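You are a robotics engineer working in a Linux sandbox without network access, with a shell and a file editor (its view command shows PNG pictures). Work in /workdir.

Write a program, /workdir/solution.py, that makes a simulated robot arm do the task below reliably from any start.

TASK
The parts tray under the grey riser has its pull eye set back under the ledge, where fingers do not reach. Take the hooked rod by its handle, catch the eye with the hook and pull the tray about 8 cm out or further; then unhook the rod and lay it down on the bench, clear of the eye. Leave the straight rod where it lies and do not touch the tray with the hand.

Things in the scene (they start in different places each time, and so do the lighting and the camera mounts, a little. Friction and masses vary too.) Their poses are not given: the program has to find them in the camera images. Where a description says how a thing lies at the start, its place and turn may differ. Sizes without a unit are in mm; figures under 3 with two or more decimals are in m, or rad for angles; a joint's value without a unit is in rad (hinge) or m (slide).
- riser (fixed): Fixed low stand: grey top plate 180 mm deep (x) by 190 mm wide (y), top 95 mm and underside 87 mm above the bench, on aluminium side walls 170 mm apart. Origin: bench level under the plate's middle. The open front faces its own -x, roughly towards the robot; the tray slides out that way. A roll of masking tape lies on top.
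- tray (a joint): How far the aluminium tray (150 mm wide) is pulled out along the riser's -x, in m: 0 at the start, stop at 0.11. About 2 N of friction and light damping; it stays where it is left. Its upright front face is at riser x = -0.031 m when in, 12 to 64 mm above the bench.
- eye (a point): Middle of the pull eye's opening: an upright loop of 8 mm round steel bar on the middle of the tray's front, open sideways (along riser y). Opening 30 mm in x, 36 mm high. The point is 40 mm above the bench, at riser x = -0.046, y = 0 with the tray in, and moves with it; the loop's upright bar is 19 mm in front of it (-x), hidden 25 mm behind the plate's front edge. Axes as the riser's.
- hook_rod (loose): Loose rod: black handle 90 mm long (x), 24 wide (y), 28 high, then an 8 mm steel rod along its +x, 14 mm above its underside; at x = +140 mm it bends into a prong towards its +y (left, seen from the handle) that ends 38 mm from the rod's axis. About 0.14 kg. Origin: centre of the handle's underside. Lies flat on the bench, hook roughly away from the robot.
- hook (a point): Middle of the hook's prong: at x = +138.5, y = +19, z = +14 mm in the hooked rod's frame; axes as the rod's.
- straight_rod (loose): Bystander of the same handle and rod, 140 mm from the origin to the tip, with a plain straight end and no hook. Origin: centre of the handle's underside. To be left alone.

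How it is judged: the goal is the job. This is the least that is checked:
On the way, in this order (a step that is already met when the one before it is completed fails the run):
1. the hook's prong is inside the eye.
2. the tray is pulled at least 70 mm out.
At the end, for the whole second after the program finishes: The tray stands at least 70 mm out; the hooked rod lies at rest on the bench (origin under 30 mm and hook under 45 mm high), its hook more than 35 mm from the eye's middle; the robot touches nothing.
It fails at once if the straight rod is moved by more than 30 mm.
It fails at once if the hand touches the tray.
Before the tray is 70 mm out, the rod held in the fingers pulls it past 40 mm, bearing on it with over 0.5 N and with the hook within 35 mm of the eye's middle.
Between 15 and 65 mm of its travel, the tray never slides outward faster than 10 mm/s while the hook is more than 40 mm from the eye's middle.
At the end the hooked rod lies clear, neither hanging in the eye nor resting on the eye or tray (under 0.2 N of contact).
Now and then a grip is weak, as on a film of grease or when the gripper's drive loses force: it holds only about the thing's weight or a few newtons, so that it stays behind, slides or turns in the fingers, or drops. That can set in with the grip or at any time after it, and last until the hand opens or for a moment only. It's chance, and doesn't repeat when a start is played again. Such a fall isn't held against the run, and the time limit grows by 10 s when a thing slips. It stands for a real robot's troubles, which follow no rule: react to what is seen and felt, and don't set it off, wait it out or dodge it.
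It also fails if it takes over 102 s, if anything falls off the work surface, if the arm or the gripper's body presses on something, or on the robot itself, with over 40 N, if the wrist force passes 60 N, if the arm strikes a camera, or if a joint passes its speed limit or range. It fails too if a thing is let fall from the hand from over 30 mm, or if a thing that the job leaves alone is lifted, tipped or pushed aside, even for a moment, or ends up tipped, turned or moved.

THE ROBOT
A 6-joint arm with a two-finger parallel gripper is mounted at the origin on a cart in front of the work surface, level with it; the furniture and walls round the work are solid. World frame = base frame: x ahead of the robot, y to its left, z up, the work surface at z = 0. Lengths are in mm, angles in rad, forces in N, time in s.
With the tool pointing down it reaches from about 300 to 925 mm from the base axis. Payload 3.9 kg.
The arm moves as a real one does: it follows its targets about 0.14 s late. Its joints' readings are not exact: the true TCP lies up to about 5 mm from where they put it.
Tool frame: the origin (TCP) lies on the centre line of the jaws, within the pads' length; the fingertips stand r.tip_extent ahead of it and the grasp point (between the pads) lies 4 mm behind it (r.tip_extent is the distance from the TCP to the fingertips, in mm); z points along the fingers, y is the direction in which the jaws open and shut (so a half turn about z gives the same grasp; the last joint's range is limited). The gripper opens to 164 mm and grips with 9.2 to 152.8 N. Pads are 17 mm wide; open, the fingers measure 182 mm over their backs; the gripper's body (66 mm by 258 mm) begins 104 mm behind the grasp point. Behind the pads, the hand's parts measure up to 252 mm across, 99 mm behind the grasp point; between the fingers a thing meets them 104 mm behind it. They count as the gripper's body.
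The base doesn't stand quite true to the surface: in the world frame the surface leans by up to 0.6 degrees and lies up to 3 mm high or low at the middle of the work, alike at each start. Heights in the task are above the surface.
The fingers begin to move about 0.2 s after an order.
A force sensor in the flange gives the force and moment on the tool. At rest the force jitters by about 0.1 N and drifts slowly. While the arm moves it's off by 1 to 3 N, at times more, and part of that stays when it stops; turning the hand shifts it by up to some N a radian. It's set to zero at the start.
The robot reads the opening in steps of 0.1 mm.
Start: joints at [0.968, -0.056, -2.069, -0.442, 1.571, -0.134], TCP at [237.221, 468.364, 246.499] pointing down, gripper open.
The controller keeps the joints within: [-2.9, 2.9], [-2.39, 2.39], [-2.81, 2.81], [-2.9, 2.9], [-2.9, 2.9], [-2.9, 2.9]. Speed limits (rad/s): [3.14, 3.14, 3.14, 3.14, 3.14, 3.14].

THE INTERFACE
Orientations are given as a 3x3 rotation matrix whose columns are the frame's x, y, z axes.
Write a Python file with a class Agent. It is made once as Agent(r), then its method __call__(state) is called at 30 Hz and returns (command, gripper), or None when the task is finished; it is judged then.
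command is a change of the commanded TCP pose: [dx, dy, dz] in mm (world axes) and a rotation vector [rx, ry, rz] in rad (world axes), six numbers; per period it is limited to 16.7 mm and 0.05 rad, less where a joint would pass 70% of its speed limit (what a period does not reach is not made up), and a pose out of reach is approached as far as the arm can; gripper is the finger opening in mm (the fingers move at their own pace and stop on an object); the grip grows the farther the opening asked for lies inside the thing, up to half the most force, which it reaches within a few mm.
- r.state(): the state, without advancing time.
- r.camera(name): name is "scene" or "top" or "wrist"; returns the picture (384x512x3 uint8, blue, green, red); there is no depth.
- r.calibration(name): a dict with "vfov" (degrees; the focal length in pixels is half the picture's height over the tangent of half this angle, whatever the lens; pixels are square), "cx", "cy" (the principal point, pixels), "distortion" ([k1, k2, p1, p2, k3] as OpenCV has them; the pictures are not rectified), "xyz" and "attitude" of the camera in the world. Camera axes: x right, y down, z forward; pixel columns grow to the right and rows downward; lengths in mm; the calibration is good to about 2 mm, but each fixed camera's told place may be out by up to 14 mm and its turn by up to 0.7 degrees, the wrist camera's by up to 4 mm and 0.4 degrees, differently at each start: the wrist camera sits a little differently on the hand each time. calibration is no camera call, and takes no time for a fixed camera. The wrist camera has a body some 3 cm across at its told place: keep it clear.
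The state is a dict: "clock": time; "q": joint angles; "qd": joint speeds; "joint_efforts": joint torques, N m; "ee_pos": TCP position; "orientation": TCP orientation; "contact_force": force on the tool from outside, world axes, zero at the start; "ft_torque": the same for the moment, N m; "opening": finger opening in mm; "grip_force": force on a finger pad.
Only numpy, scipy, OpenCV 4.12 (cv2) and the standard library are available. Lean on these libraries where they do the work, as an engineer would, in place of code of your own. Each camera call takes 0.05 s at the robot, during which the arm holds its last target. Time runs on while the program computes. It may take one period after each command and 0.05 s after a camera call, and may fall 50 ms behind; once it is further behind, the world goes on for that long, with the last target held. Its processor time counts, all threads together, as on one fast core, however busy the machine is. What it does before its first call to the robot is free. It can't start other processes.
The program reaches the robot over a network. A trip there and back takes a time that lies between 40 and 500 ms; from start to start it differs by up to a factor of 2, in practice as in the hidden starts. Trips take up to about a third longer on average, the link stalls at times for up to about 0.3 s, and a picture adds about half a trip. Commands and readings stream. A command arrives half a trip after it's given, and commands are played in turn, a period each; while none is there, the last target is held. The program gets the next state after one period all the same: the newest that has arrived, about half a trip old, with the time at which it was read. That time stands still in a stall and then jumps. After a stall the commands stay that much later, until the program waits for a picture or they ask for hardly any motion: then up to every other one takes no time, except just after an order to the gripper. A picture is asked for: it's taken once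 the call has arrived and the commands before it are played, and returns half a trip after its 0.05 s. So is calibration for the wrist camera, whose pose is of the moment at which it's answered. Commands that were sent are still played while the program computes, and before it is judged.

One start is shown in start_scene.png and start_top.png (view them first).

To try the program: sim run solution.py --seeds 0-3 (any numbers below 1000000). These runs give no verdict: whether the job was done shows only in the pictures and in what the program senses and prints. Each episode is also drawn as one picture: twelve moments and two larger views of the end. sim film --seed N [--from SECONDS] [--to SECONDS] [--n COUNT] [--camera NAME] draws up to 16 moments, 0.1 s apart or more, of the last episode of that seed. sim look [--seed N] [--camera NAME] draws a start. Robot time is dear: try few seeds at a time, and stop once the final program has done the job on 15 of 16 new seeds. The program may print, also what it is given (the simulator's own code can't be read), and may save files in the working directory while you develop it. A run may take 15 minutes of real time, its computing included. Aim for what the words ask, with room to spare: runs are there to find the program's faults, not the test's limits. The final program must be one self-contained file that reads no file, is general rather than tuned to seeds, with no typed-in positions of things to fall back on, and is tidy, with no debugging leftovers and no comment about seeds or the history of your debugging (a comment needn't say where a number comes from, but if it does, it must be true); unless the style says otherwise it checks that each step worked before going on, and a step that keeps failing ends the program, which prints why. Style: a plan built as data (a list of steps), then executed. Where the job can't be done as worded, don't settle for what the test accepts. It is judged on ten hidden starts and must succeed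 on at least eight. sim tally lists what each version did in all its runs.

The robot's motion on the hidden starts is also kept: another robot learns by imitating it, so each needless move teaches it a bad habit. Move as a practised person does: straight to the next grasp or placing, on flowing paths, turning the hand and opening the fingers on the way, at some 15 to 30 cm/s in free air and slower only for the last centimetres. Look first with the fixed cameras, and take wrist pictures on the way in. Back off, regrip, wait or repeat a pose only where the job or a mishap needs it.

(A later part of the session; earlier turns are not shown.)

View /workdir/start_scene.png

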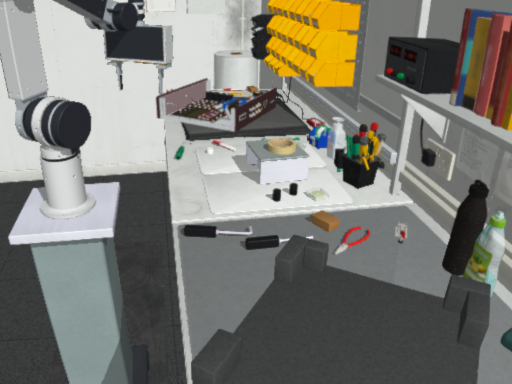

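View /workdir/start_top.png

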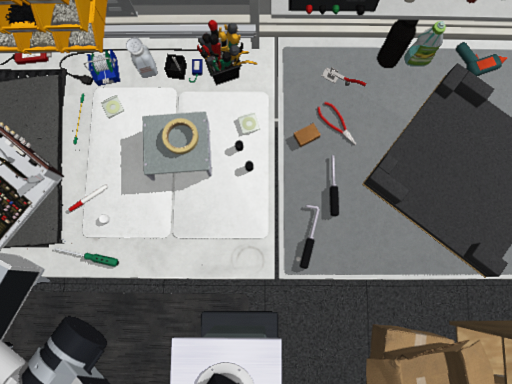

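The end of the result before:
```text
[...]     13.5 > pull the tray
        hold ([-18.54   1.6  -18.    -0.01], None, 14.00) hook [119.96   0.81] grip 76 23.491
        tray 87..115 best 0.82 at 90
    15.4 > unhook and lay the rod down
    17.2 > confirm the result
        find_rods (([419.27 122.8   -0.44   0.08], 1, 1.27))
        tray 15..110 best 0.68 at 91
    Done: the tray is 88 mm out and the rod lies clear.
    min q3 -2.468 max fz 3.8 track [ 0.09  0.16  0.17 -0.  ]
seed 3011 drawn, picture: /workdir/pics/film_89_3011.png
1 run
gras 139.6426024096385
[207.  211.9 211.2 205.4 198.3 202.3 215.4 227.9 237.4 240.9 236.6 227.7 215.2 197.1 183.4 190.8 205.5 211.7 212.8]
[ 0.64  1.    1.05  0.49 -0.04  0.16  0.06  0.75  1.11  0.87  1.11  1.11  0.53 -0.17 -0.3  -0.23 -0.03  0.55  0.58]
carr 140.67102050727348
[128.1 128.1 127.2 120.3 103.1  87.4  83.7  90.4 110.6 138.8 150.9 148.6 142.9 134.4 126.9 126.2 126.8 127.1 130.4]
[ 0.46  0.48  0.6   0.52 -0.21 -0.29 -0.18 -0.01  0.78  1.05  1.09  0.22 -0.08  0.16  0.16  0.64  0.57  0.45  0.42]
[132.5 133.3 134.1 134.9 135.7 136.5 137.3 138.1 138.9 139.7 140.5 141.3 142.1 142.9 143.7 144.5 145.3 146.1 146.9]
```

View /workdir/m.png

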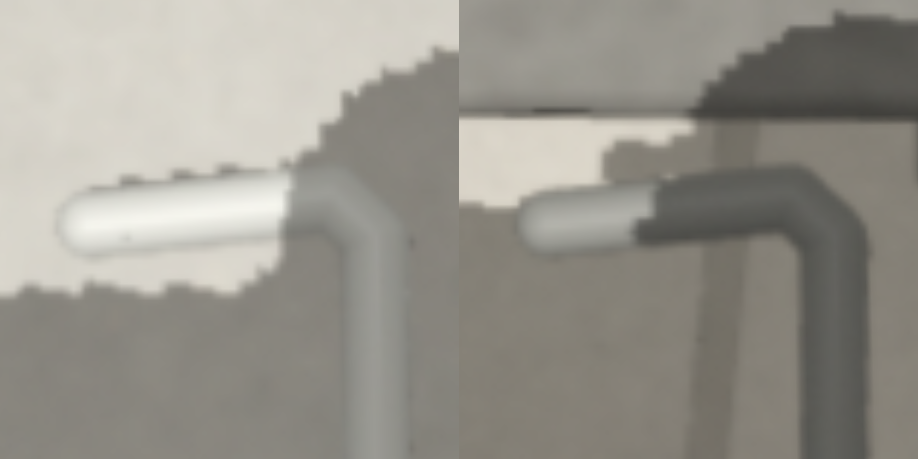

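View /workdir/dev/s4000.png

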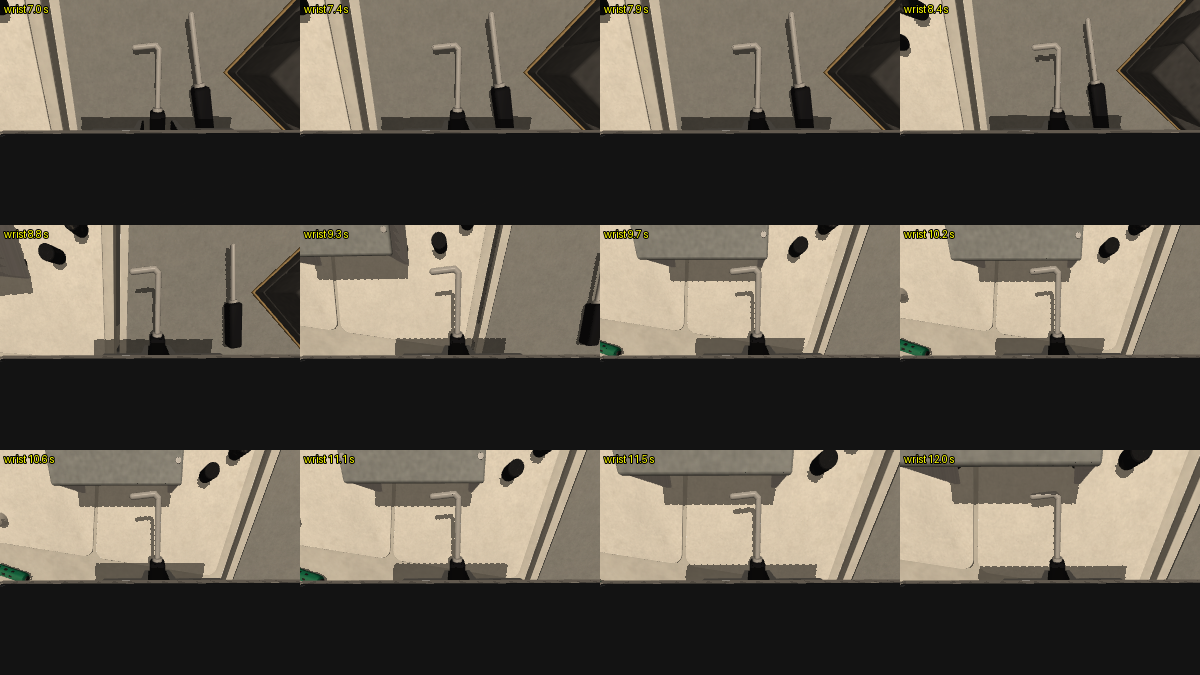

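```bash
cd /workdir; cat solution.py; cat dev/t4.py dev/t6.py; ls dev dev/d | head -100
```

```text
"""Pull the parts tray out from under the riser with the hooked rod, then lay the rod down.

The job is the list PLAN at the end of this file. Every step checks its own result and raises
Mishap if it is wrong; the rod is then set down, and the plan is gone through again, leaving
out the steps that are no longer needed.

Lengths are in mm, angles in rad. A pose is [x, y, z, yaw]; the hand points down, with a small fixed lean.
"""
from collections import Counter, namedtuple
from itertools import product

import cv2
import numpy as np
from scipy import ndimage, signal
from scipy.spatial.transform import Rotation

# The things, in their own frames.
PLATE_DEPTH, PLATE_WIDTH, PLATE_TOP, PLATE_UNDERSIDE = 180.0, 190.0, 95.0, 87.0
TAPE_RADIUS, TAPE_TOP = 45.0, 118.0
TRAY_FRONT_X, TRAY_WIDTH, TRAY_BOTTOM, TRAY_TOP, TRAY_STOP = -31.0, 150.0, 12.0, 64.0, 110.0
EYE_X, EYE_Z, EYE_LENGTH, EYE_HEIGHT = -46.0, 40.0, 30.0, 36.0
HANDLE_END, HANDLE_WIDTH, AXIS_Z, BAR_RADIUS = 45.0, 24.0, 14.0, 4.0
HOOK_X, HOOK_Y, PRONG_TIP = 138.5, 19.0, 40.0
CROWN_X, FERRULE_TOP, HANDLE_SHOULDER = 139.5, 22.0, 26.0      # features that the wrist camera measures
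BENCH_SLOPE = np.radians(0.6)
PULLING_X = EYE_X - EYE_LENGTH / 2 + BAR_RADIUS     # the prong's middle when it bears on the eye, tray in

# The robot.
RATE = 30
REACH = (300.0, 925.0)
LOW_REACH = 345.0               # the nearest to the base that the leaning hand comes at bench level
BASE_BERTH = 370.0              # long moves curve round the base at this distance
LEAN = 0.1                      # the wrist leans forward, which keeps the elbow off its limit near the base
WRIST_CLEAR_ROWS = 222          # the gripper's body fills the wrist picture below this row
OPEN, SHUT, EMPTY = 46.0, 14.0, 19.0        # finger openings; under EMPTY nothing is held
FIRM_GRIP, BUMP = 25.0, 20.0                # N
FAST, BRISK, CAREFUL, SLOW = 280.0, 170.0, 100.0, 50.0      # mm/s
TURN_RATE = 1.0                 # rad/s

# The way the job is done.
GRASP_X, GRASP_Z = 17.0, 18.0   # the TCP on the handle, near the rod's balance point
SIGHT_X, SIGHT_Z = -18.0, 135.0  # the TCP from which the wrist camera sees the whole rod
LIFT_Z, STAGING_Z = 55.0, 95.0  # the rod's underside: lifted off, and arriving at the riser
STAGING_X = -108.0              # the hook arrives here, just outside the ledge
BESIDE_Y, HOOKED_Y = 58.0, 17.0  # the shaft's distance from the eye: passing it, and hooked
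PULL, ENOUGH = 93.0, 80.0       # the tray's travel: aimed for, and accepted
CLEAR_OF_EYE = 50.0
SET_DOWN_GAP = 2.5              # the arm is stiff, so the rod is let go just above the bench
SEEN = 0.55                     # the least score, out of about 1, of a feature that is really there
MAX_FAILURES = 4
WORKSPACE = np.array([np.mean(REACH), 0.0, 0.0, 0.0])


# ---------------------------------------------------------------- geometry

def turn(yaw):
    return np.array([[np.cos(yaw), -np.sin(yaw)], [np.sin(yaw), np.cos(yaw)]])


def wrap(angle):
    return (angle + np.pi) % (2 * np.pi) - np.pi


def at(frame, x=0.0, y=0.0, z=0.0, yaw=0.0):
    """The world pose of a pose given in `frame`."""
    return np.r_[frame[:2] + turn(frame[3]) @ [x, y], frame[2] + z, wrap(frame[3] + yaw)]


def within(frame, pose):
    """A world pose expressed in `frame`."""
    return np.r_[turn(-frame[3]) @ (pose[:2] - frame[:2]), pose[2] - frame[2], wrap(pose[3] - frame[3])]


def level(pose, z):
    return np.r_[pose[:2], z, pose[3]]


# ---------------------------------------------------------------- vision

class View:
    """A picture with its calibration, which can be resampled on level planes."""

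    def __init__(self, image, calibration, clear_rows=None):
        self.colour = image
        self.shade = np.log(cv2.cvtColor(image, cv2.COLOR_BGR2GRAY).astype(np.float32) + 20)
        if clear_rows:
            self.shade[clear_rows:] = np.nan
        focal = image.shape[0] / 2 / np.tan(np.radians(calibration["vfov"]) / 2)
        self.matrix = np.array([[focal, 0, calibration["cx"]], [0, focal, calibration["cy"]], [0, 0, 1]])
        self.distortion = np.asarray(calibration["distortion"], float)
        self.xyz = np.asarray(calibration["xyz"], float)
        self.attitude = np.asarray(calibration["attitude"], float)

    def patch(self, frame, xs, ys, image=None):
        """Log brightness (or `image`) at the evenly spaced points [xs, ys] of `frame`; NaN where unseen."""
        axes = turn(frame[3])
        grid = np.column_stack([np.r_[axes[:, 1] * (ys[1] - ys[0]), 0], np.r_[axes[:, 0] * (xs[1] - xs[0]), 0],
                                at(frame, xs[0], ys[0])[:3] - self.xyz])
        maps = cv2.initUndistortRectifyMap(self.matrix, self.distortion, np.linalg.inv(self.attitude.T @ grid),
                                           np.eye(3), (len(ys), len(xs)), cv2.CV_32FC1)
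        if image is not None:
            return cv2.remap(image, *maps, cv2.INTER_LINEAR)
        return cv2.remap(self.shade, *maps, cv2.INTER_LINEAR, borderValue=np.nan)

    def shows(self, pose):
        return np.isfinite(self.patch(pose, (-8, 8), (-8, 8))).all()

    def rescale(self, pose, scale):
        """Where a thing really is that looks `scale` times its size at `pose`."""
        return np.r_[self.xyz + (pose[:3] - self.xyz) / scale, pose[3]]


def span(low, high, step):
    return np.arange(low, high + step / 2, step)


def shifted(patch, cells, axis):
    """The value `cells` further along `axis`."""
    return np.roll(patch, -int(round(cells)), axis)


def smooth(patch, cells, axis):
    size = int(cells) | 1
    return cv2.blur(np.nan_to_num(patch), (size, 1) if axis else (1, size))


def edges(patch, axis, reach, run):
    """Evidence, 0 to 1, of an edge across `axis` that is straight for `run` cells."""
    step = np.abs(smooth(shifted(patch, reach, axis) - shifted(patch, -reach, axis), run, 1 - axis))
    return step / (step + 0.05)


def bars(patch, axis, step):
    """Evidence of 8 mm round steel bar across `axis`: two edges and, unlike a shadow, a bright crown."""
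    rim = edges(patch, axis, 0.8 / step, 6 / step)
    outline = np.sqrt(shifted(rim, BAR_RADIUS / step, axis) * shifted(rim, -BAR_RADIUS / step, axis))
    crown = smooth(patch - (shifted(patch, 2.8 / step, axis) + shifted(patch, -2.8 / step, axis)) / 2,
                   6 / step, 1 - axis)
    return outline + 0.4 * np.tanh(crown / 0.05)


def ridges(patch, axis, step):
    """Evidence of the steel bar where it is only a few pixels wide: a thin line, bright or dark."""
    a, b = (smooth(patch - shifted(patch, side * 8 / step, axis), 6 / step, 1 - axis) for side in (-1, 1))
    return np.tanh(np.maximum(np.minimum(a, b), 0.5 * np.minimum(-a, -b)) / 0.09)


def best_line(evidence, along, across, reach):
    """The best line through `evidence` whose two ends lie within `reach` of 0 across: score and both ends."""
    step = across[1] - across[0]
    rows = np.linspace(0, len(along) - 1, 16).round().astype(int)
    near, far = np.meshgrid(span(-reach[0], reach[0], step), span(-reach[1], reach[1], step))
    columns = (near[..., None] + (far - near)[..., None] * rows / rows[-1] - across[0]) / step
    score = evidence[rows, columns.round().astype(int)].mean(-1)
    return *peak(score, near), peak(score, far)[1]


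def peak(score, positions):
    """The highest score, and the position of the middle of its hump."""
    top = score.max()
    weight = np.maximum(score - top + 0.2 * abs(top) + 1e-6, 0)
    humps, _ = ndimage.label(weight)
    return top, np.average(positions, weights=weight * (humps == humps.flat[score.argmax()]))


def find_tape(view):
    """The roll of masking tape on the riser, a yellowish ring anywhere within the arm's reach: score and pose."""
    step, frame = 2.5, at(WORKSPACE, z=TAPE_TOP)
    xs, ys = span(-380, 380, step), span(-550, 550, step)
    blue, green, red = cv2.split(np.log(view.patch(frame, xs, ys, view.colour).astype(np.float32) + 20))
    yellow = np.clip(np.minimum(green, red) - blue, -0.5, 0.5)
    radius = np.hypot(*np.meshgrid(span(-70, 70, step), span(-70, 70, step)))
    ring = (np.abs(radius - TAPE_RADIUS) < 6).astype(np.float32)
    match = cv2.matchTemplate(yellow, ring, cv2.TM_CCOEFF_NORMED)
    _, score, _, (j, i) = cv2.minMaxLoc(match)
    return score, at(frame, xs[i + len(ring) // 2], ys[j + len(ring) // 2], -TAPE_TOP)


def find_riser(view, tape):
    """The plate's whole outline, round the `tape` that lies on it: score and pose."""
    step, best = 2.5, (0.0, None)
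    grid = span(-170, 170, step)
    under_tape = np.outer(*2 * [np.abs(grid) < PLATE_DEPTH / 2 - TAPE_RADIUS])
    for yaw in np.radians(span(-36, 36, 1)):
        frame = at(tape, z=PLATE_TOP, yaw=yaw)
        patch = view.patch(frame, grid, grid)
        along, across = (np.nan_to_num(np.abs(shifted(patch, 1, k) - shifted(patch, -1, k))) for k in (0, 1))
        ends = smooth(np.clip(along - across, 0, 0.15), 0.95 * PLATE_WIDTH / step, 1)
        sides = smooth(np.clip(across - along, 0, 0.15), 0.95 * PLATE_DEPTH / step, 0)
        # A front edge with another just behind it is more likely that of the plate's shadow.
        behind = np.max([shifted(ends, cells, 0) for cells in span(10 / step, 30 / step, 1)], 0)
        front = np.maximum(ends - 0.6 * behind, 0.01)
        score = (shifted(ends, PLATE_DEPTH / 2 / step, 0) * shifted(front, -PLATE_DEPTH / 2 / step, 0)
                 * shifted(sides, PLATE_WIDTH / 2 / step, 1) * shifted(sides, -PLATE_WIDTH / 2 / step, 1))
        _, top, _, (j, i) = cv2.minMaxLoc(score * under_tape)
        if top > best[0]:
            best = (top, at(frame, grid[i], grid[j], -PLATE_TOP))
    return best[0] ** 0.25 / 0.15, best[1]


def fit_riser(view, guess):
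    """The plate's front edge and the sides that start from it, near `guess`: score, pose, the edge's own score."""
    step, best = 0.5, (-np.inf, None, 0.0)
    xs, ys = span(-PLATE_DEPTH / 2 - 20, -PLATE_DEPTH / 2 + 60, step), span(-125, 125, step)
    for yaw in np.radians(span(-3.5, 3.5, 0.35)):
        frame = at(guess, z=PLATE_TOP, yaw=yaw)
        patch = view.patch(frame, xs, ys)
        front = edges(patch, 0, 2, 15)
        side = np.where(np.isnan(patch), 0, edges(patch, 1, 2, 15) - 0.4)
        front_sum = np.cumsum(front, 1)[2:81]
        side_sum = np.cumsum(side[::-1], 0)[::-1][2:81]
        for width in span(PLATE_WIDTH - 8, PLATE_WIDTH + 8, step):
            n = int(round(width / step))
            line = (front_sum[:, n:] - front_sum[:, :-n]) / n
            score = line + (side_sum[:, n:] + side_sum[:, :-n]) * step / 60
            _, top, _, (j, i) = cv2.minMaxLoc(score)
            if top > best[0]:
                middle = view.rescale(at(frame, xs[i + 2], ys[j] + width / 2), width / PLATE_WIDTH)
                best = (top, at(middle, PLATE_DEPTH / 2, z=-PLATE_TOP), line[i, j])
    return best


def find_handles(view, centre, half_size):
    """Poses of dark bars of a handle's size around `centre`, best first; which end is which is left open."""
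    step, found = 2.5, []
    xs, ys = span(-half_size, half_size, step), span(-half_size, half_size, step)
    for yaw in np.radians(span(-90, 84, 6)):
        frame = at(centre, z=AXIS_Z, yaw=yaw)
        patch = view.patch(frame, xs, ys)
        core = np.maximum(shifted(patch, 7.5 / step, 1), shifted(patch, -7.5 / step, 1))
        flanks = np.minimum(shifted(patch, 17.5 / step, 1), shifted(patch, -17.5 / step, 1))
        dark = np.clip(flanks - np.maximum(core, patch), -0.2, 0.5)
        beyond = smooth(np.maximum(dark, 0), 20 / step, 0)
        score = smooth(dark, 2 * HANDLE_END / step, 0) - np.maximum(
            shifted(beyond, (HANDLE_END + 15) / step, 0), shifted(beyond, -(HANDLE_END + 15) / step, 0)) / 1.5
        for i, j in np.argwhere((score > 0.12) & (score == cv2.dilate(score, np.ones((15, 15))))):
            found.append((score[i, j], at(frame, xs[i], ys[j], -AXIS_Z)))
    handles = []
    for _, pose in sorted(found, key=lambda item: -item[0]):
        apart = all(np.linalg.norm(pose[:2] - other[:2]) > 35 for other in handles)
        if apart and REACH[0] < np.linalg.norm(pose[:2]) < REACH[1]:
            handles.append(pose)
    return handles[:6]


def fit_shaft(view, guess, evidence, reach, visible_to=128.0):
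    """The steel shaft near `guess`: score, and `guess` moved sideways and turned onto it."""
    step = 0.4
    xs, ys = span(54, visible_to, step), span(-32, 32, step)
    score, near, far = best_line(evidence(view.patch(at(guess, z=AXIS_Z), xs, ys), 1, step), xs, ys, reach)
    slope = (far - near) / (xs[-1] - xs[0])
    return score, at(guess, y=near - slope * xs[0], yaw=np.arctan(slope))


def prong_profiles(view, rod, evidence, side):
    """Across the prong, on the shaft's left (`side` 1) or right (-1): x, evidence of a bar, and brightness."""
    step, lean = 0.4, 0.1
    xs, ys = span(-22, 22, step), side * span(-9, 15, step)
    patch = view.patch(at(rod, HOOK_X, side * HOOK_Y, AXIS_Z, side * lean), xs, ys)
    brightness = ndimage.gaussian_filter1d(np.median(np.nan_to_num(patch), 1), 0.6 / step)
    near = np.abs(xs) < 12
    return HOOK_X + xs[near], np.median(evidence(patch, 0, step), 1)[near], brightness[near]


def fit_crown(view, rod, side, expected=CROWN_X):
    """The x of the bright line along the prong's top, favouring one near `expected`; None if there is none."""
    xs, bar, brightness = prong_profiles(view, rod, bars, side)
    bar = ndimage.maximum_filter1d(bar, 7)
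    crowns = [i for i in signal.argrelmax(brightness, order=3)[0] if bar[i] > SEEN]
    if not crowns:
        return None
    i = max(crowns, key=lambda i: bar[i] - 0.12 * abs(xs[i] - expected))
    before, top, after = brightness[i - 1:i + 2]
    return xs[i] + (xs[1] - xs[0]) * (after - before) / (2 * (2 * top - before - after))


def fit_handle_end(view, rod, end, reach=10.0):
    """Contrast and x of the handle's front (`end` 1) or rear (-1) end; of two like edges, the nearer to `rod`."""
    xs, ys = span(-reach - 2, reach + 2, 0.4), span(-5, 5, 1.0)
    frame = at(rod, end * HANDLE_END, z=FERRULE_TOP if end > 0 else HANDLE_SHOULDER)
    profile = np.exp(view.patch(frame, xs, ys)).mean(1)
    xs, contrast = xs[3:-3], np.nan_to_num(end * np.log(profile[6:] / profile[:-6]))
    i = np.argmax(contrast - 0.03 * np.abs(xs))
    edge = np.abs(xs - xs[i]) < 2
    rise = np.nan_to_num(end * (profile[6:] - profile[:-6]))
    return contrast[edge].max(), end * HANDLE_END + peak(rise[edge], xs[edge])[1]


Rod = namedtuple("Rod", "pose side score")      # side: 1 prong to the left, -1 to the right, 0 no prong seen


def find_rods(view, centre, half_size, evidence):
    """Black handles with a shaft around `centre`, those with the plainest prong first."""
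    rods = []
    for handle in find_handles(view, centre, half_size):
        shaft, pose = max((fit_shaft(view, at(handle, yaw=end), evidence, (6, 14)) for end in (0, np.pi)),
                          key=lambda fit: fit[0])
        colour = view.patch(at(handle, z=AXIS_Z), span(-30, 30, 5), span(-5, 5, 5), view.colour).mean((0, 1))
< truncated lines 299-572 >
...40, 20), -self.side * span(85, 145, 20),
                           self.side * span(0, 0.9, 0.15)), key=cost)

    # Looking and checking.

    def see_riser(self, view):
        score, riser, front = fit_riser(view, self.riser)
        if score > 0.8 and front > SEEN:
            self.riser, self.riser_sighted = riser, True

    def see_tray(self, view, least, most, score):
        """Take the tray's travel from the picture, if it shows the tray within these bounds."""
        travels = span(min(least, TRAY_STOP), min(most, TRAY_STOP + 2), 1.0)
        scores = tray_scores(view, self.riser, travels)
        seen = scores.max() > score
        if seen:        # the innermost good match, as the tray's shadow can make another further out
            self.travel = travels[np.argmax(scores > scores.max() - 0.15)] + 2
        return seen

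    def look_for_tray(self, view):
        return self.see_tray(view, 15, TRAY_STOP, 0.62)

    def tray_followed(self, view, rod):
        """Whether the tray has come as far as the hooked rod has; a short way it is hidden, and taken on trust."""
        travel = max(self.travel, PULLING_X - self.bend(rod)[0])
        if travel < 40:
            self.travel = travel
            return True
        return self.see_tray(view, travel - 6, travel + EYE_LENGTH - 2 * BAR_RADIUS, 0.42)

    def measure_hold(self, view, expected):
        """The rod as the wrist camera sees it in the hand, near where it is `expected`."""
        guess = at(self.arm.pose, *expected.pose)
        under_ledge = self.bend(guess)[0] + PLATE_DEPTH / 2 if self.hook_hidden(guess) else 0.0
        shaft, rod = fit_shaft(view, guess, bars, (5, 12), np.clip(HOOK_X - 10 - under_ledge, 80, 128))
        if expected.crown is None and not self.hooked:
            rod = at(rod, (fit_crown(view, rod, self.side) or CROWN_X) - CROWN_X)
        contrast, front = fit_handle_end(view, rod, 1)
        if shaft < SEEN or contrast < 0.2:
            raise Mishap("the rod does not lie in the fingers as it should")
        rod, crown = at(rod, front - HANDLE_END), None
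        if not self.hooked and not self.hook_hidden(rod):
            crown = fit_crown(view, rod, self.side, expected.crown or CROWN_X)
            if crown is None:
                raise Mishap("the hook is not where it should be")
        return Hold(within(self.arm.pose, rod), crown, expected.hook_z)

    def check_hold(self, view, slide=3.0, swing=7.0):
        """Make sure that the rod has not moved in the fingers; a tilt shows as a change in its apparent length."""
        if self.arm.lost_hold:
            raise Mishap("the rod slipped out of the fingers")
        before, now = self.hold, self.measure_hold(view, self.hold)
        self.hold = now._replace(crown=before.crown or now.crown)
        moved = within(at(before.pose, HOOK_X), at(now.pose, HOOK_X))
        tilted = before.crown and now.crown and abs(now.crown - before.crown) > 1.5
        if abs(moved[0]) > slide or abs(moved[1]) > swing or tilted:
            raise Mishap("the rod has moved in the fingers")

    def check_grip(self):
        if self.arm.state["grip_force"] < FIRM_GRIP:
            raise Mishap("the grip is weak")

    # The steps.

    def survey(self):
        view = self.arm.overhead_view()
        tape_score, tape = find_tape(view)
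        score, riser = find_riser(view, tape)
        if min(tape_score, score) < 0.25:
            raise Mishap("the riser is not in the overhead picture")
        rods = sorted(find_rods(view, WORKSPACE, 550, ridges), key=lambda rod: rod.side != 1)
        if not rods:
            raise Mishap("no rod is in the overhead picture")
        self.riser, self.rod, self.surveyed = riser, rods[0].pose, [rod.pose for rod in rods]
        self.clutter = clutter_map(view, riser, rods)
        yield from ()

    def let_go(self):
        """After a mishap: put down what is still in the fingers, so that it can be taken afresh."""
        arm = self.arm
        low = self.set_down(arm.target)
        if not arm.lost_hold and arm.target[2] > low[2] + 8:
            arm.ease_grip()
            yield from arm.move((at(low, z=min(20, arm.target[2] - low[2])), CAREFUL), (low, SLOW))
        yield from self.release()

    def release(self):
        rod = self.held_rod()
        if self.arm.lost_hold:      # it fell from where the hand was then, or the tray held it back
            rod = at(at(self.arm.pose, *self.hold.pose), HANDLE_END if self.hooked else 0.0)
        self.rod, self.hold = level(rod, self.riser[2]), None
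        self.arm.holding, self.arm.opening = False, OPEN
        yield from self.arm.wait(0.35)

    def search(self):
        """Find a lost rod from overhead, with the arm out of the way."""
        yield from self.arm.travel(self.out_of_view, SIGHT_Z)
        rods = find_rods(self.arm.overhead_view(), WORKSPACE, 550, ridges)
        self.rod = next((rod.pose for rod in rods if rod.side or self.hook_hidden(rod.pose)), None)
        if self.rod is None:
            raise Mishap("the hooked rod is not in the overhead picture")

    def sight_rod(self):
        """Locate the loose rod with the wrist camera, and see how far the job has come."""
        self.arm.opening = OPEN
        yield from self.arm.travel(at(self.rod, SIGHT_X, z=SIGHT_Z), LIFT_Z)
        view = yield from self.arm.settled_view()
        rods = find_rods(view, self.rod, 220, bars)
        rod = next((rod for rod in rods if rod.score > 0.7 or self.hook_hidden(rod.pose)), None)
        if rod is None:
            elsewhere = [pose for pose in [rod.pose for rod in rods] + self.surveyed
                         if not (view.shows(pose) and view.shows(at(pose, HOOK_X)))]
            self.rod = elsewhere[0] if elsewhere else None
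            raise Mishap("the hooked rod is not in the wrist picture")
        if not self.hook_hidden(rod.pose):
            self.side = rod.side
        errors = sorted((rod.pose[:2] - pose[:2] for pose in self.surveyed), key=np.linalg.norm)
        if errors and np.linalg.norm(errors[0]) < 45:
            self.riser[:2] += errors[0]         # the overhead camera is out by as much at the riser
        self.surveyed = []
        if self.riser_sighted:
            followed = self.hooked and self.tray_followed(view, rod.pose)
            self.hooked = (followed or self.look_for_tray(view)) and self.in_eye(rod.pose)
        self.rod = rod.pose if self.riser_sighted or not rod.side else refine_height(view, rod)
        self.finished = self.tray_out and self.lies_clear(self.rod)

    def grasp(self):
        arm = self.arm
        hook_z = EYE_Z - EYE_HEIGHT / 2 + BAR_RADIUS if self.hooked else AXIS_Z     # hooked, it rests in the eye
        grasp = at(self.rod, GRASP_X, z=GRASP_Z + (hook_z - AXIS_Z) / 3)
        x, y, _, _ = within(self.riser, grasp)
        if x > min(-PLATE_DEPTH / 2, TRAY_FRONT_X - self.travel) - 45 and abs(y) < PLATE_WIDTH / 2 + 45:
            raise Mishap("the handle lies too close to the tray to be grasped")
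        yield from arm.move((at(grasp, z=35), BRISK), (grasp, CAREFUL))
        arm.opening = SHUT
        yield from arm.wait(0.5)
        view = arm.wrist_view()
        for _ in range(RATE // 2):
            if arm.state["grip_force"] > FIRM_GRIP:
                break
            yield arm.command(arm.target)
        arm.holding, self.hold = True, Hold(within(grasp, self.rod), None, hook_z)
        if abs(arm.state["opening"] - HANDLE_WIDTH) > 3:
            raise Mishap("the fingers did not close on the handle")
        self.check_grip()
        self.hold = self.measure_hold(view, self.hold)

    def carry_to_riser(self):
        """Bring the hook in front of the ledge, and locate the riser with the wrist camera."""
        legs, self.hooked = self.way_out(), False
        staging = self.hand_for(min(STAGING_X, TRAY_FRONT_X - self.travel - 25), -self.side * BESIDE_Y, STAGING_Z)
        lift = staging[2] if self.riser_sighted else LIFT_Z + GRASP_Z
        yield from self.arm.travel(staging, lift, legs or self.way_round(lift))
        view = yield from self.arm.settled_view()
        self.check_hold(view)
        self.check_grip()
        if self.riser_sighted:
            self.look_for_tray(view)
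            return
        self.see_riser(view)
        if not self.riser_sighted:
            yield from self.arm.move((at(staging, 20, z=60), BRISK))
            self.see_riser((yield from self.arm.settled_view()))
            yield from self.arm.move((staging, BRISK))
        if not self.riser_sighted:
            raise Mishap("the riser's front edge is not in the wrist picture")

    def hook_eye(self):
        """Down to the eye's height, in beside the eye, and sideways through it."""
        x = EYE_X - self.travel - 3
        yield from self.arm.move((self.hand_at_eye_level(min(STAGING_X - 4, x - 10), BESIDE_Y), BRISK),
                                 (self.hand_at_eye_level(x, BESIDE_Y), CAREFUL),
                                 (self.hand_at_eye_level(x, HOOKED_Y), 0.7 * CAREFUL))
        self.hooked = True
        view = yield from self.arm.settled_view(0.1)
        if self.travel == 0:
            self.see_riser(view)
        self.check_hold(view)
        self.check_grip()
        if not self.in_eye(self.held_rod()):
            raise Mishap("the prong has missed the eye")

    def pull_tray(self):
        yield from self.arm.move((self.hand_at_eye_level(PULLING_X - self.travel - 3, HOOKED_Y), SLOW),
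                                 (self.hand_at_eye_level(PULLING_X - PULL, HOOKED_Y), 1.2 * CAREFUL))
        view = self.arm.wrist_view()
        self.check_hold(view, slide=6.0, swing=10.0)
        self.hooked = self.tray_followed(view, self.held_rod())
        if not self.tray_out:
            raise Mishap("the tray did not come out")

    def lay_down(self):
        """Unhook, and put the rod on the nearest free place."""
        legs = self.way_out()
        x, y, yaw = self.free_place()
        place = self.set_down(self.hand_for(x, y, 0, yaw))
        if not legs:
            height = max(self.arm.target[2], place[2] + 12)
            legs = [(level(self.arm.target, height), CAREFUL), (level(place, height), CAREFUL)]
        self.arm.ease_grip()
        yield from self.arm.move(*legs, (at(place, z=10), 1.2 * CAREFUL), (place, SLOW))
        self.hooked = False
        yield from self.release()

    def confirm(self):
        yield from self.sight_rod()
        if not self.finished:
            raise Mishap("the rod does not lie clear of a pulled-out tray")


Step = namedtuple("Step", "name action needed")

PLAN = [
    Step("survey the bench", Job.survey, lambda job: job.riser is None),
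    Step("let go of the rod", Job.let_go, lambda job: job.hold is not None),
    Step("search for the rod", Job.search, lambda job: job.rod is None),
    Step("sight the rod", Job.sight_rod, lambda job: True),
    Step("grasp the handle", Job.grasp, lambda job: not job.finished),
    Step("carry the rod to the riser", Job.carry_to_riser, lambda job: not job.tray_out and not job.hooked),
    Step("hook the eye", Job.hook_eye, lambda job: not job.tray_out and not job.hooked),
    Step("pull the tray", Job.pull_tray, lambda job: not job.tray_out),
    Step("unhook and lay the rod down", Job.lay_down, lambda job: not job.finished),
    Step("confirm the result", Job.confirm, lambda job: not job.finished),
]


def execute(plan, job):
    """Go through the plan, starting over after each mishap, until it is done or a step keeps failing."""
    failures = Counter()
    while not job.finished:
        for step in plan:
            try:
                if step.needed(job):
                    yield from step.action(job)
            except Mishap as mishap:
                failures[step.name] += 1
                print(f"{job.arm.state['clock']:.1f} s, {step.name}: {mishap}")
                if failures[step.name] == MAX_FAILURES:
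                    print(f"Giving up: '{step.name}' has failed {MAX_FAILURES} times.")
                    return
                break
    print(f"Done: the tray is {job.travel:.0f} mm out and the rod lies clear.")


class Agent:
    def __init__(self, robot):
        self.job = Job(robot)
        self.commands = execute(PLAN, self.job)

    def __call__(self, state):
        self.job.arm.state = state
        return next(self.commands, None)
import sys; sys.path[:0]=['.','dev']
import solution as N, old as O, numpy as np, pickle, glob, types
np.set_printoptions(precision=1,suppress=True,linewidth=220)
for f in sorted(glob.glob('dev/d/[abcf]*.pkl')):
    W=[v for v in pickle.load(open(f,'rb'))['views'] if v['kind']=='wrist_view']; out=[]; C=[]; hold=None; dz=[]
    for v in W:
        V=N.View(v['im'],v['cal'],222); j=N.Job.__new__(N.Job); j.arm=types.SimpleNamespace(pose=v['pose']); j.riser=v['riser']; j.side=1
        k=v['step'][:4]; j.hooked=k in('hook','pull') or (k=='gras' and v['travel']>0)
        if k in('sigh','conf'):
            a,b=[M.find_rods(V,v['rod'],220,M.bars)[0] for M in (N,O)]
            dz.append(N.within(a.pose,b.pose)[0])
            if v is W[0]: dz.append(N.refine_height(V,a)[2]-O.refine_height(V,b)[2])
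            continue
        if k=='gras': hold=N.Hold(N.within(v['pose'],v['rod']),None,14); out.append('|')
        try:
            hold=j.measure_hold(V,hold); out.append(f'{hold.pose[0]:.1f}/{hold.crown or 0:.1f}'); C.append(N.fit_handle_end(V,N.at(v['pose'],*hold.pose),1)[0])
        except N.Mishap as e: out.append('X')
    print(f[-12:-4],' '.join(out),f'c={min(C):.2f}',np.array(dz))
import sys; sys.path.insert(0,'.')
from solution import *
import pickle,glob
np.set_printoptions(precision=2,suppress=True,linewidth=250)
D=pickle.load(open(sorted(glob.glob('dev/d/c*.pkl'))[-1],'rb')); o=[]
for v in D['views']:
    if v['step'][:4] in('gras','carr'):
        V=View(v['im'],v['cal'],222); rod=fit_shaft(V,at(v['pose'],-19,-1,-18),bars,(5,12))[1]
        o.append(V.patch(at(rod,z=14),span(110,165,.12),span(-10,45,.12),V.colour)[::-1,::-1])
        xs,b,br=prong_profiles(V,rod,bars,1); print(v['step'][:4],fit_crown(V,rod,1)); print((np.exp(br[14:52:2])-20).round(1)); print(b[14:52:2])
print(xs[14:52:2]); cv2.imwrite('m.png',np.hstack(o))
dev:
d
dev.py
devtail.py
l2.txt
lg.py
looks.txt
m2.png
old.py
probe.py
probe2.py
s2001.png
s4000.png
show.py
t.py
t2.py
t3.py
t4.py
t5.py
t6.py
u.py
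v1.py
vis.py
x1.py
x2.py
x3.py
x4.py

dev/d:
a1799213629.046.pkl
a1799213629.734.pkl
b1799213881.493.pkl
b1799213882.895.pkl
b1799213884.315.pkl
b1799213888.816.pkl
c1799215025.461.pkl
c1799215050.200.pkl
c1799215075.327.pkl
c1799215106.893.pkl
c1799215132.535.pkl
c1799215161.086.pkl
c1799215448.361.pkl
c1799216146.373.pkl
f1799214355.209.pkl
f1799214391.059.pkl
f1799214429.810.pkl
f1799214475.571.pkl
f1799214514.874.pkl
f1799214615.440.pkl
f1799214618.903.pkl
p1799212905.584.pkl
p1799212905.826.pkl
q1799213151.835.pkl
q1799213152.725.pkl
```

```bash
cd /workdir; sed -n 295,575p solution.py
```

```bash
cd /workdir; python3 dev/t4.py; python3 dev/t6.py
```

```text
    for handle in find_handles(view, centre, half_size):
        shaft, pose = max((fit_shaft(view, at(handle, yaw=end), evidence, (6, 14)) for end in (0, np.pi)),
                          key=lambda fit: fit[0])
        colour = view.patch(at(handle, z=AXIS_Z), span(-30, 30, 5), span(-5, 5, 5), view.colour).mean((0, 1))
        if shaft > SEEN and np.ptp(colour) < 25:
            pose = at(pose, fit_handle_end(view, pose, 1)[1] - HANDLE_END)
            prong, side = max((prong_profiles(view, pose, evidence, side)[1].max(), side) for side in (1, -1))
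            rods.append(Rod(pose, side, shaft * prong) if prong > SEEN else Rod(pose, 0, 0.0))
    return sorted(rods, key=lambda rod: -rod.score)


def refine_height(view, rod):
    """The rod's pose with the height that its apparent length gives, if both its ends are seen."""
    contrast, rear = fit_handle_end(view, rod.pose, -1, reach=6)
    prong = fit_crown(view, rod.pose, rod.side)
    if prong is None or contrast < 0.25:
        return rod.pose
    scale = np.clip((prong - rear) / (CROWN_X + HANDLE_END), 0.98, 1.02)
    return at(view.rescale(at(rod.pose, prong, z=AXIS_Z), scale), -CROWN_X, z=-AXIS_Z)


def tray_scores(view, riser, travels):
    """For each travel, how well the picture shows the eye's top bar and the edges of the tray's front."""
    step = 0.4
    camera_x, _, camera_z, _ = within(riser, np.r_[view.xyz, 0])
    xs = span(-200, -30, step)

    def profile(height, ys, cue):
        """A cue along x at this height; NaN where that is under the ledge or out of the picture."""
        patch = view.patch(at(riser, z=height), xs, ys)
        ledge = camera_x + (-PLATE_DEPTH / 2 - camera_x) * (camera_z - height) / (camera_z - PLATE_UNDERSIDE)
        return np.where((xs < ledge - 3) & np.isfinite(patch).all(1), cue(patch), np.nan)

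    def along(values, offsets):
        samples = np.ma.masked_invalid(np.interp(np.subtract.outer(offsets, travels), xs, values))
        return samples.mean(0)

    def face_edge(height):
        line = profile(height, span(-50, 50, 2.0), lambda patch: ndimage.maximum_filter1d(
            np.median(edges(patch, 0, 2, 3), 1), 9))
        return along(line, [TRAY_FRONT_X])

    ys = span(-14, 14, step)
    bar = profile(EYE_Z + EYE_HEIGHT / 2 + BAR_RADIUS, ys,
                  lambda patch: bars(patch, 1, step)[:, np.abs(ys) < 4].max(1).clip(0, 1))
    near_end = EYE_X - EYE_LENGTH / 2 - 2 * BAR_RADIUS
    present = along(bar, near_end + span(2, 34, 1))
    ends_there = present - along(bar, near_end - span(2, 12, 1))
    return (present * np.ma.stack([ends_there, face_edge(TRAY_BOTTOM), face_edge(TRAY_TOP)]).mean(0)).filled(0)


FRONT_STEP = 4.0
FRONT_XS, FRONT_YS = span(-440, -40, FRONT_STEP), span(-340, 340, FRONT_STEP)


def clutter_map(view, riser, rods):
    """Which cells of FRONT_XS by FRONT_YS, in front of the riser, are taken or off the bench."""
    _, saturation, value = cv2.split(cv2.cvtColor(view.patch(riser, FRONT_XS, FRONT_YS, view.colour),
                                                  cv2.COLOR_BGR2HSV))
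    dark = ndimage.binary_opening(value < 0.4 * np.percentile(value, 75), np.ones((4, 4)))      # not the seams
    taken = (dark | (saturation > 110)).astype(np.uint8)
    for rod in rods:
        ends = [front_cell(within(riser, at(rod.pose, x)))[::-1] for x in (-HANDLE_END, HOOK_X)]
        cv2.line(taken, *ends, 1, thickness=12)
    return taken.astype(bool)


def front_cell(point):
    return tuple(int(np.clip(round((value - grid[0]) / FRONT_STEP), 0, len(grid) - 1))
                 for value, grid in zip(point, (FRONT_XS, FRONT_YS)))


# ---------------------------------------------------------------- the arm

class Mishap(Exception):
    """A step did not come out as it should."""


class Arm:
    """Smooth motion, fingers and cameras. Methods that take time are generators of commands."""

    def __init__(self, robot):
        self.robot = robot
        self.state = robot.state()
        self.target = self.pose
        self.opening = self.state["opening"]
        self.lean = 0.0
        self.holding = False
        self.lens = robot.calibration("wrist")
        hand = self.state["orientation"]
        self.camera_offset = hand.T @ (self.lens["xyz"] - self.state["ee_pos"])
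        self.camera_attitude = hand.T @ self.lens["attitude"]

    @property
    def pose(self):
        forward = self.state["orientation"][:, 0]
        return np.r_[self.state["ee_pos"], np.arctan2(forward[1], forward[0])]

    @property
    def force(self):
        return np.asarray(self.state["contact_force"])

    @property
    def lost_hold(self):
        eased = self.opening > EMPTY
        return self.holding and (self.state["grip_force"] < 0.5 if eased else self.state["opening"] < EMPTY)

    def ease_grip(self):
        """Hold lightly, so that the rod gives way in the fingers when it meets the bench."""
        self.opening = max(self.state["opening"], HANDLE_WIDTH - 0.5) - 0.3

    def command(self, target):
        lean = min(LEAN, self.lean + 0.002)
        before, after = Rotation.from_euler("ZY", [[self.target[3], self.lean], [target[3], lean]])
        change = [*(target - self.target)[:3], *(after * before.inv()).as_rotvec()]
        self.target, self.lean = target, lean
        return change, self.opening

    def wait(self, seconds):
        for _ in range(round(seconds * RATE)):
            yield self.command(self.target)

    def path(self, legs):
        """One target per period along the (pose, speed) legs, with the corners and both ends rounded off."""
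        times, poses = [0.0], [self.target]
        for pose, speed in legs:
            change = pose - poses[-1]
            times.append(times[-1] + max(np.linalg.norm(change[:3]) / speed, abs(change[3]) / TURN_RATE, 1e-3))
            poses.append(pose)
        window = np.hanning(14)[1:-1]
        clock = np.arange(2 - len(window), times[-1] * RATE + len(window)) / RATE
        return np.column_stack([np.convolve(np.interp(clock, times, values), window / window.sum(), "valid")
                                for values in np.transpose(poses)])

    def move(self, *legs):
        """Follow the legs in one flowing motion; stop if the rod is lost or the hand meets something."""
        change, resting_force = np.zeros(4), self.force
        for target in self.path(legs):
            push = self.force - resting_force
            if min(np.linalg.norm(push), np.linalg.norm(self.force)) > BUMP:
                relief = np.r_[self.pose[:3] + 4 * push / np.linalg.norm(push), self.target[3]]
                yield from map(self.command, self.path([(relief, BRISK)]))
                raise Mishap(f"met something with {np.linalg.norm(push):.0f} N")
            if self.lost_hold:
                for share in np.linspace(1, 0, 8):
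                    yield self.command(self.target + share * change)
                raise Mishap("the rod slipped out of the fingers")
            change = target - self.target
            yield self.command(target)

    def travel(self, goal, height, first_legs=()):
        """After `first_legs`, rise to `height` if lower and go to `goal`, keeping away from the base."""
        start = first_legs[-1][0] if first_legs else self.target
        risen = level(start, max(start[2], height))
        poses = np.linspace(risen, goal, 9)[1:]
        berth = min(BASE_BERTH, np.linalg.norm(start[:2]), np.linalg.norm(goal[:2]))
        poses[:, :2] *= np.maximum(1, berth / np.linalg.norm(poses[:, :2], axis=1, keepdims=True))
        yield from self.move(*first_legs, (risen, BRISK), *((pose, FAST) for pose in poses))

    def overhead_view(self):
        return View(self.robot.camera("top"), self.robot.calibration("top"))

    def wrist_view(self):
        image = self.robot.camera("wrist")
        self.state = self.robot.state()
        hand = self.state["orientation"]
        return View(image, dict(self.lens, xyz=self.state["ee_pos"] + hand @ self.camera_offset,
                                attitude=hand @ self.camera_attitude), WRIST_CLEAR_ROWS)

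    def settled_view(self, seconds=0.2):
        """A wrist picture once the arm has caught up with its target, so that the camera's pose is exact."""
        yield from self.wait(seconds)
        return self.wrist_view()


# ---------------------------------------------------------------- the job

# The rod's pose in the hand; the x of its prong's crown as seen there, or None; the hook's height as grasped.
Hold = namedtuple("Hold", "pose crown hook_z")


class Job:
    """What is known of the scene, and the steps that act on it."""

    def __init__(self, robot):
        self.arm = Arm(robot)
        self.out_of_view = self.arm.target
        self.riser = None           # its pose, first from overhead and then from the wrist camera
        self.riser_sighted = False
        self.clutter = None
        self.rod = None             # where it last lay; None if it is lost
        self.surveyed = []          # the rods seen from overhead, until the hooked one is known
        self.side = 1               # the side to which the prong points
        self.hold = None
        self.hooked = False
        self.travel = 0.0
        self.finished = False

    # Where things are.

    @property
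    def tray_out(self):
        return self.travel >= ENOUGH

    def bend(self, rod):
        """The far end of the rod's shaft, in the riser's frame."""
        return within(self.riser, at(rod, HOOK_X))

    def held_rod(self):
        return at(self.arm.target, *self.hold.pose)

    def hook_hidden(self, rod):
        x, y, _, _ = self.bend(rod)
        return abs(x) < PLATE_DEPTH / 2 + 2 * BAR_RADIUS and abs(y) < PLATE_WIDTH / 2

    def in_eye(self, rod):
        x, y, _, yaw = self.bend(rod)
        return abs(x - EYE_X + self.travel) < EYE_LENGTH / 2 + 2 and 0 < -self.side * y < PRONG_TIP and abs(yaw) < 0.6

    def lies_clear(self, rod):
        x, y, z, _ = within(self.riser, at(rod, HOOK_X, self.side * HOOK_Y, AXIS_Z))
        off_tray = x + 2 * BAR_RADIUS < TRAY_FRONT_X - self.travel or abs(y) > TRAY_WIDTH / 2 + PRONG_TIP
        return off_tray and np.linalg.norm([x - EYE_X + self.travel, y, z - EYE_Z]) > CLEAR_OF_EYE

    # Where to go.

    def hand_for(self, x, y, lift, yaw=0.0):
        """The hand's pose that puts the shaft's end at (x, y) of the riser, with the handle `lift` off the bench."""
        rod = at(at(self.riser, x, y, lift, yaw), -HOOK_X)
        return at(rod, *within(self.hold.pose, np.zeros(4)))

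    def hand_at_eye_level(self, x, offset):
        """The same with the hook as high as the eye, and the shaft `offset` beside it, prong towards it."""
        return self.hand_for(x, -self.side * offset, EYE_Z - self.hold.hook_z)

    def set_down(self, hand):
        """`hand` lowered until the rod just clears the bench, which is level with the riser's foot but
        cannot have fallen away from where the rod was taken by more than its greatest slope."""
        lowest = self.rod[2] - BENCH_SLOPE * np.linalg.norm(hand[:2] - self.rod[:2])
        return level(hand, max(self.riser[2], lowest) - self.hold.pose[2] + SET_DOWN_GAP)

    def way_out(self):
        """Legs that take the hook out of the eye and from under the ledge, if it may be there."""
        x, y, _, _ = self.bend(self.held_rod())
        offset, legs = -self.side * y, []
        if 0 < offset < BESIDE_Y - 10 and x > PULLING_X - TRAY_STOP - 10:
            if self.hooked:
                x = PULLING_X - self.travel + 5
            legs += [(self.hand_at_eye_level(x, offset), SLOW), (self.hand_at_eye_level(x, BESIDE_Y + 4), CAREFUL)]
            offset = BESIDE_Y + 4
        if x > STAGING_X + 6 and abs(offset) < PLATE_WIDTH / 2:
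            legs += [(self.hand_at_eye_level(STAGING_X, offset), CAREFUL)]
        return legs

    def way_round(self, lift):
        """Legs that raise the hand to `lift` and take the hook round the riser's corner, if that is in the way."""
        x, y, _, _ = self.bend(self.held_rod())
        if x < STAGING_X - 15:
            return []
        berth = PLATE_WIDTH / 2 + PRONG_TIP + 30
        corner = self.hand_for(STAGING_X - 10, np.clip(y, -berth, berth), STAGING_Z)
        return [(level(self.arm.target, lift), BRISK), (corner, FAST)]

    def free_place(self):
        """The nearest place (x, y, yaw of the shaft's end) in front of the tray with room for rod and fingers."""
        room = ndimage.distance_transform_edt(~self.clutter) * FRONT_STEP
        outline = np.array([(0, self.side * PRONG_TIP), *product(span(-160, 0, 40), [0]),
                            *product([-HOOK_X - HANDLE_END], (-HANDLE_WIDTH / 2, HANDLE_WIDTH / 2)),
                            *product([GRASP_X - HOOK_X], (-OPEN / 2, OPEN / 2))])

        def cost(place):
            x, y, yaw = place
            hand = self.hand_for(x, y, 0, yaw)[:2]
            clearance = min(room[front_cell(point)] for point in outline @ turn(yaw).T + (x, y))
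            shortfall = max(0, 16 - clearance) + max(0, LOW_REACH + 15 - np.linalg.norm(hand))
            return np.linalg.norm(hand - self.arm.target[:2]) + 60 * abs(yaw) + 30 * shortfall

        return min(product(PULLING_X - self.travel - span(0, 40, 20), -self.side * span(85, 145, 20),
                           self.side * span(0, 0.9, 0.15)), key=cost)

    # Looking and checking.
```

```text
3629.046 | -16.5/140.7 -16.5/141.0 -16.5/0.0 -16.5/0.0 c=0.91 [0. 0. 0.]
3629.734 | -17.1/141.0 -16.9/140.7 -17.0/0.0 -16.9/0.0 c=1.19 [0. 0. 0.]
3881.493 | -16.8/140.3 -16.8/140.3 -16.8/0.0 -16.8/0.0 c=1.19 [0. 0. 0.]
3882.895 | -18.0/140.9 -18.0/142.8 | -17.8/140.3 -17.7/140.2 -17.7/0.0 -17.7/0.0 c=1.15 [0. 0. 0. 0.]
3884.315 | -16.1/140.1 -16.1/140.2 -16.1/0.0 -16.1/0.0 | -17.4/0.0 c=1.44 [0. 0. 0. 0.]
3888.816 | -16.8/141.1 -16.8/141.0 -16.8/0.0 -16.8/0.0 | -19.8/0.0 | -18.7/0.0 -18.5/141.9 c=1.06 [0. 0. 0. 0. 0.]
5025.461 | -19.2/139.9 -19.2/139.9 -19.2/0.0 -19.2/0.0 c=1.19 [0. 0. 0.]
5050.200 | -20.3/141.7 -20.3/142.0 -20.3/0.0 -20.3/0.0 c=1.14 [0. 0. 0.]
5075.327 | -18.7/140.2 -18.8/140.2 -18.7/0.0 -18.8/0.0 c=0.59 [0. 0. 0.]
5106.893 | -19.8/139.7 -20.1/140.1 -20.1/0.0 -20.1/0.0 c=1.10 [0. 0. 0.]
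5132.535 | -19.7/142.5 -19.5/142.0 -19.5/0.0 -19.4/0.0 c=1.24 [0. 0. 0.]
5161.086 | -19.6/140.5 | -19.1/140.6 -19.0/140.4 -19.1/0.0 -19.0/0.0 c=0.79 [0. 0. 0. 0.]
5448.361 | -18.9/139.5 -19.3/141.6 | -19.5/140.3 -19.5/140.0 -19.5/0.0 -19.5/0.0 | -19.6/0.0 c=0.35 [0. 0. 0. 0. 0.]
6146.373 | -18.7/139.5 -18.7/140.5 -18.8/0.0 -18.8/0.0 c=1.03 [0. 0. 0.]
4355.209 | -19.8/139.9 | -21.2/141.5 -21.2/141.5 -21.2/0.0 -21.2/0.0 c=0.74 [0. 0. 0. 0.]
4391.059 | -20.0/139.8 -19.9/140.5 -19.9/0.0 X | -20.1/0.0 -20.1/0.0 c=0.36 [0. 0. 0. 0. 0.]
4429.810 | -19.1/140.5 -19.2/140.0 | -17.3/140.5 -17.4/140.5 -17.4/0.0 -17.4/0.0 c=0.72 [0. 0. 0. 0.]
4475.571 | -18.4/139.8 -18.4/139.9 -18.4/0.0 -18.3/0.0 | -19.4/0.0 c=0.76 [0. 0. 0. 0.]
4514.874 | -19.1/139.4 | -19.3/139.2 -19.6/139.6 -19.6/0.0 -19.2/0.0 c=1.16 [0. 0. 0. 0.]
4615.440 | -19.5/140.2 -19.5/140.2 -19.5/0.0 X | -21.8/0.0 -21.8/0.0 c=1.11 [0. 0. 0. 0.]
4618.903 | -19.2/140.1 -19.2/140.0 -19.2/0.0 X | -21.1/0.0 | -19.6/0.0 -19.6/0.0 c=0.98 [0. 0. 0. 0. 0.]
gras 139.6426024096385
[207.  211.9 211.2 205.4 198.3 202.3 215.4 227.9 237.4 240.9 236.6 227.7 215.2 197.1 183.4 190.8 205.5 211.7 212.8]
[ 0.64  1.    1.05  0.49 -0.04  0.16  0.06  0.75  1.11  0.87  1.11  1.11  0.53 -0.17 -0.3  -0.23 -0.03  0.55  0.58]
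carr 140.67102050727348
[128.1 128.1 127.2 120.3 103.1  87.4  83.7  90.4 110.6 138.8 150.9 148.6 142.9 134.4 126.9 126.2 126.8 127.1 130.4]
[ 0.46  0.48  0.6   0.52 -0.21 -0.29 -0.18 -0.01  0.78  1.05  1.09  0.22 -0.08  0.16  0.16  0.64  0.57  0.45  0.42]
[132.5 133.3 134.1 134.9 135.7 136.5 137.3 138.1 138.9 139.7 140.5 141.3 142.1 142.9 143.7 144.5 145.3 146.1 146.9]
```

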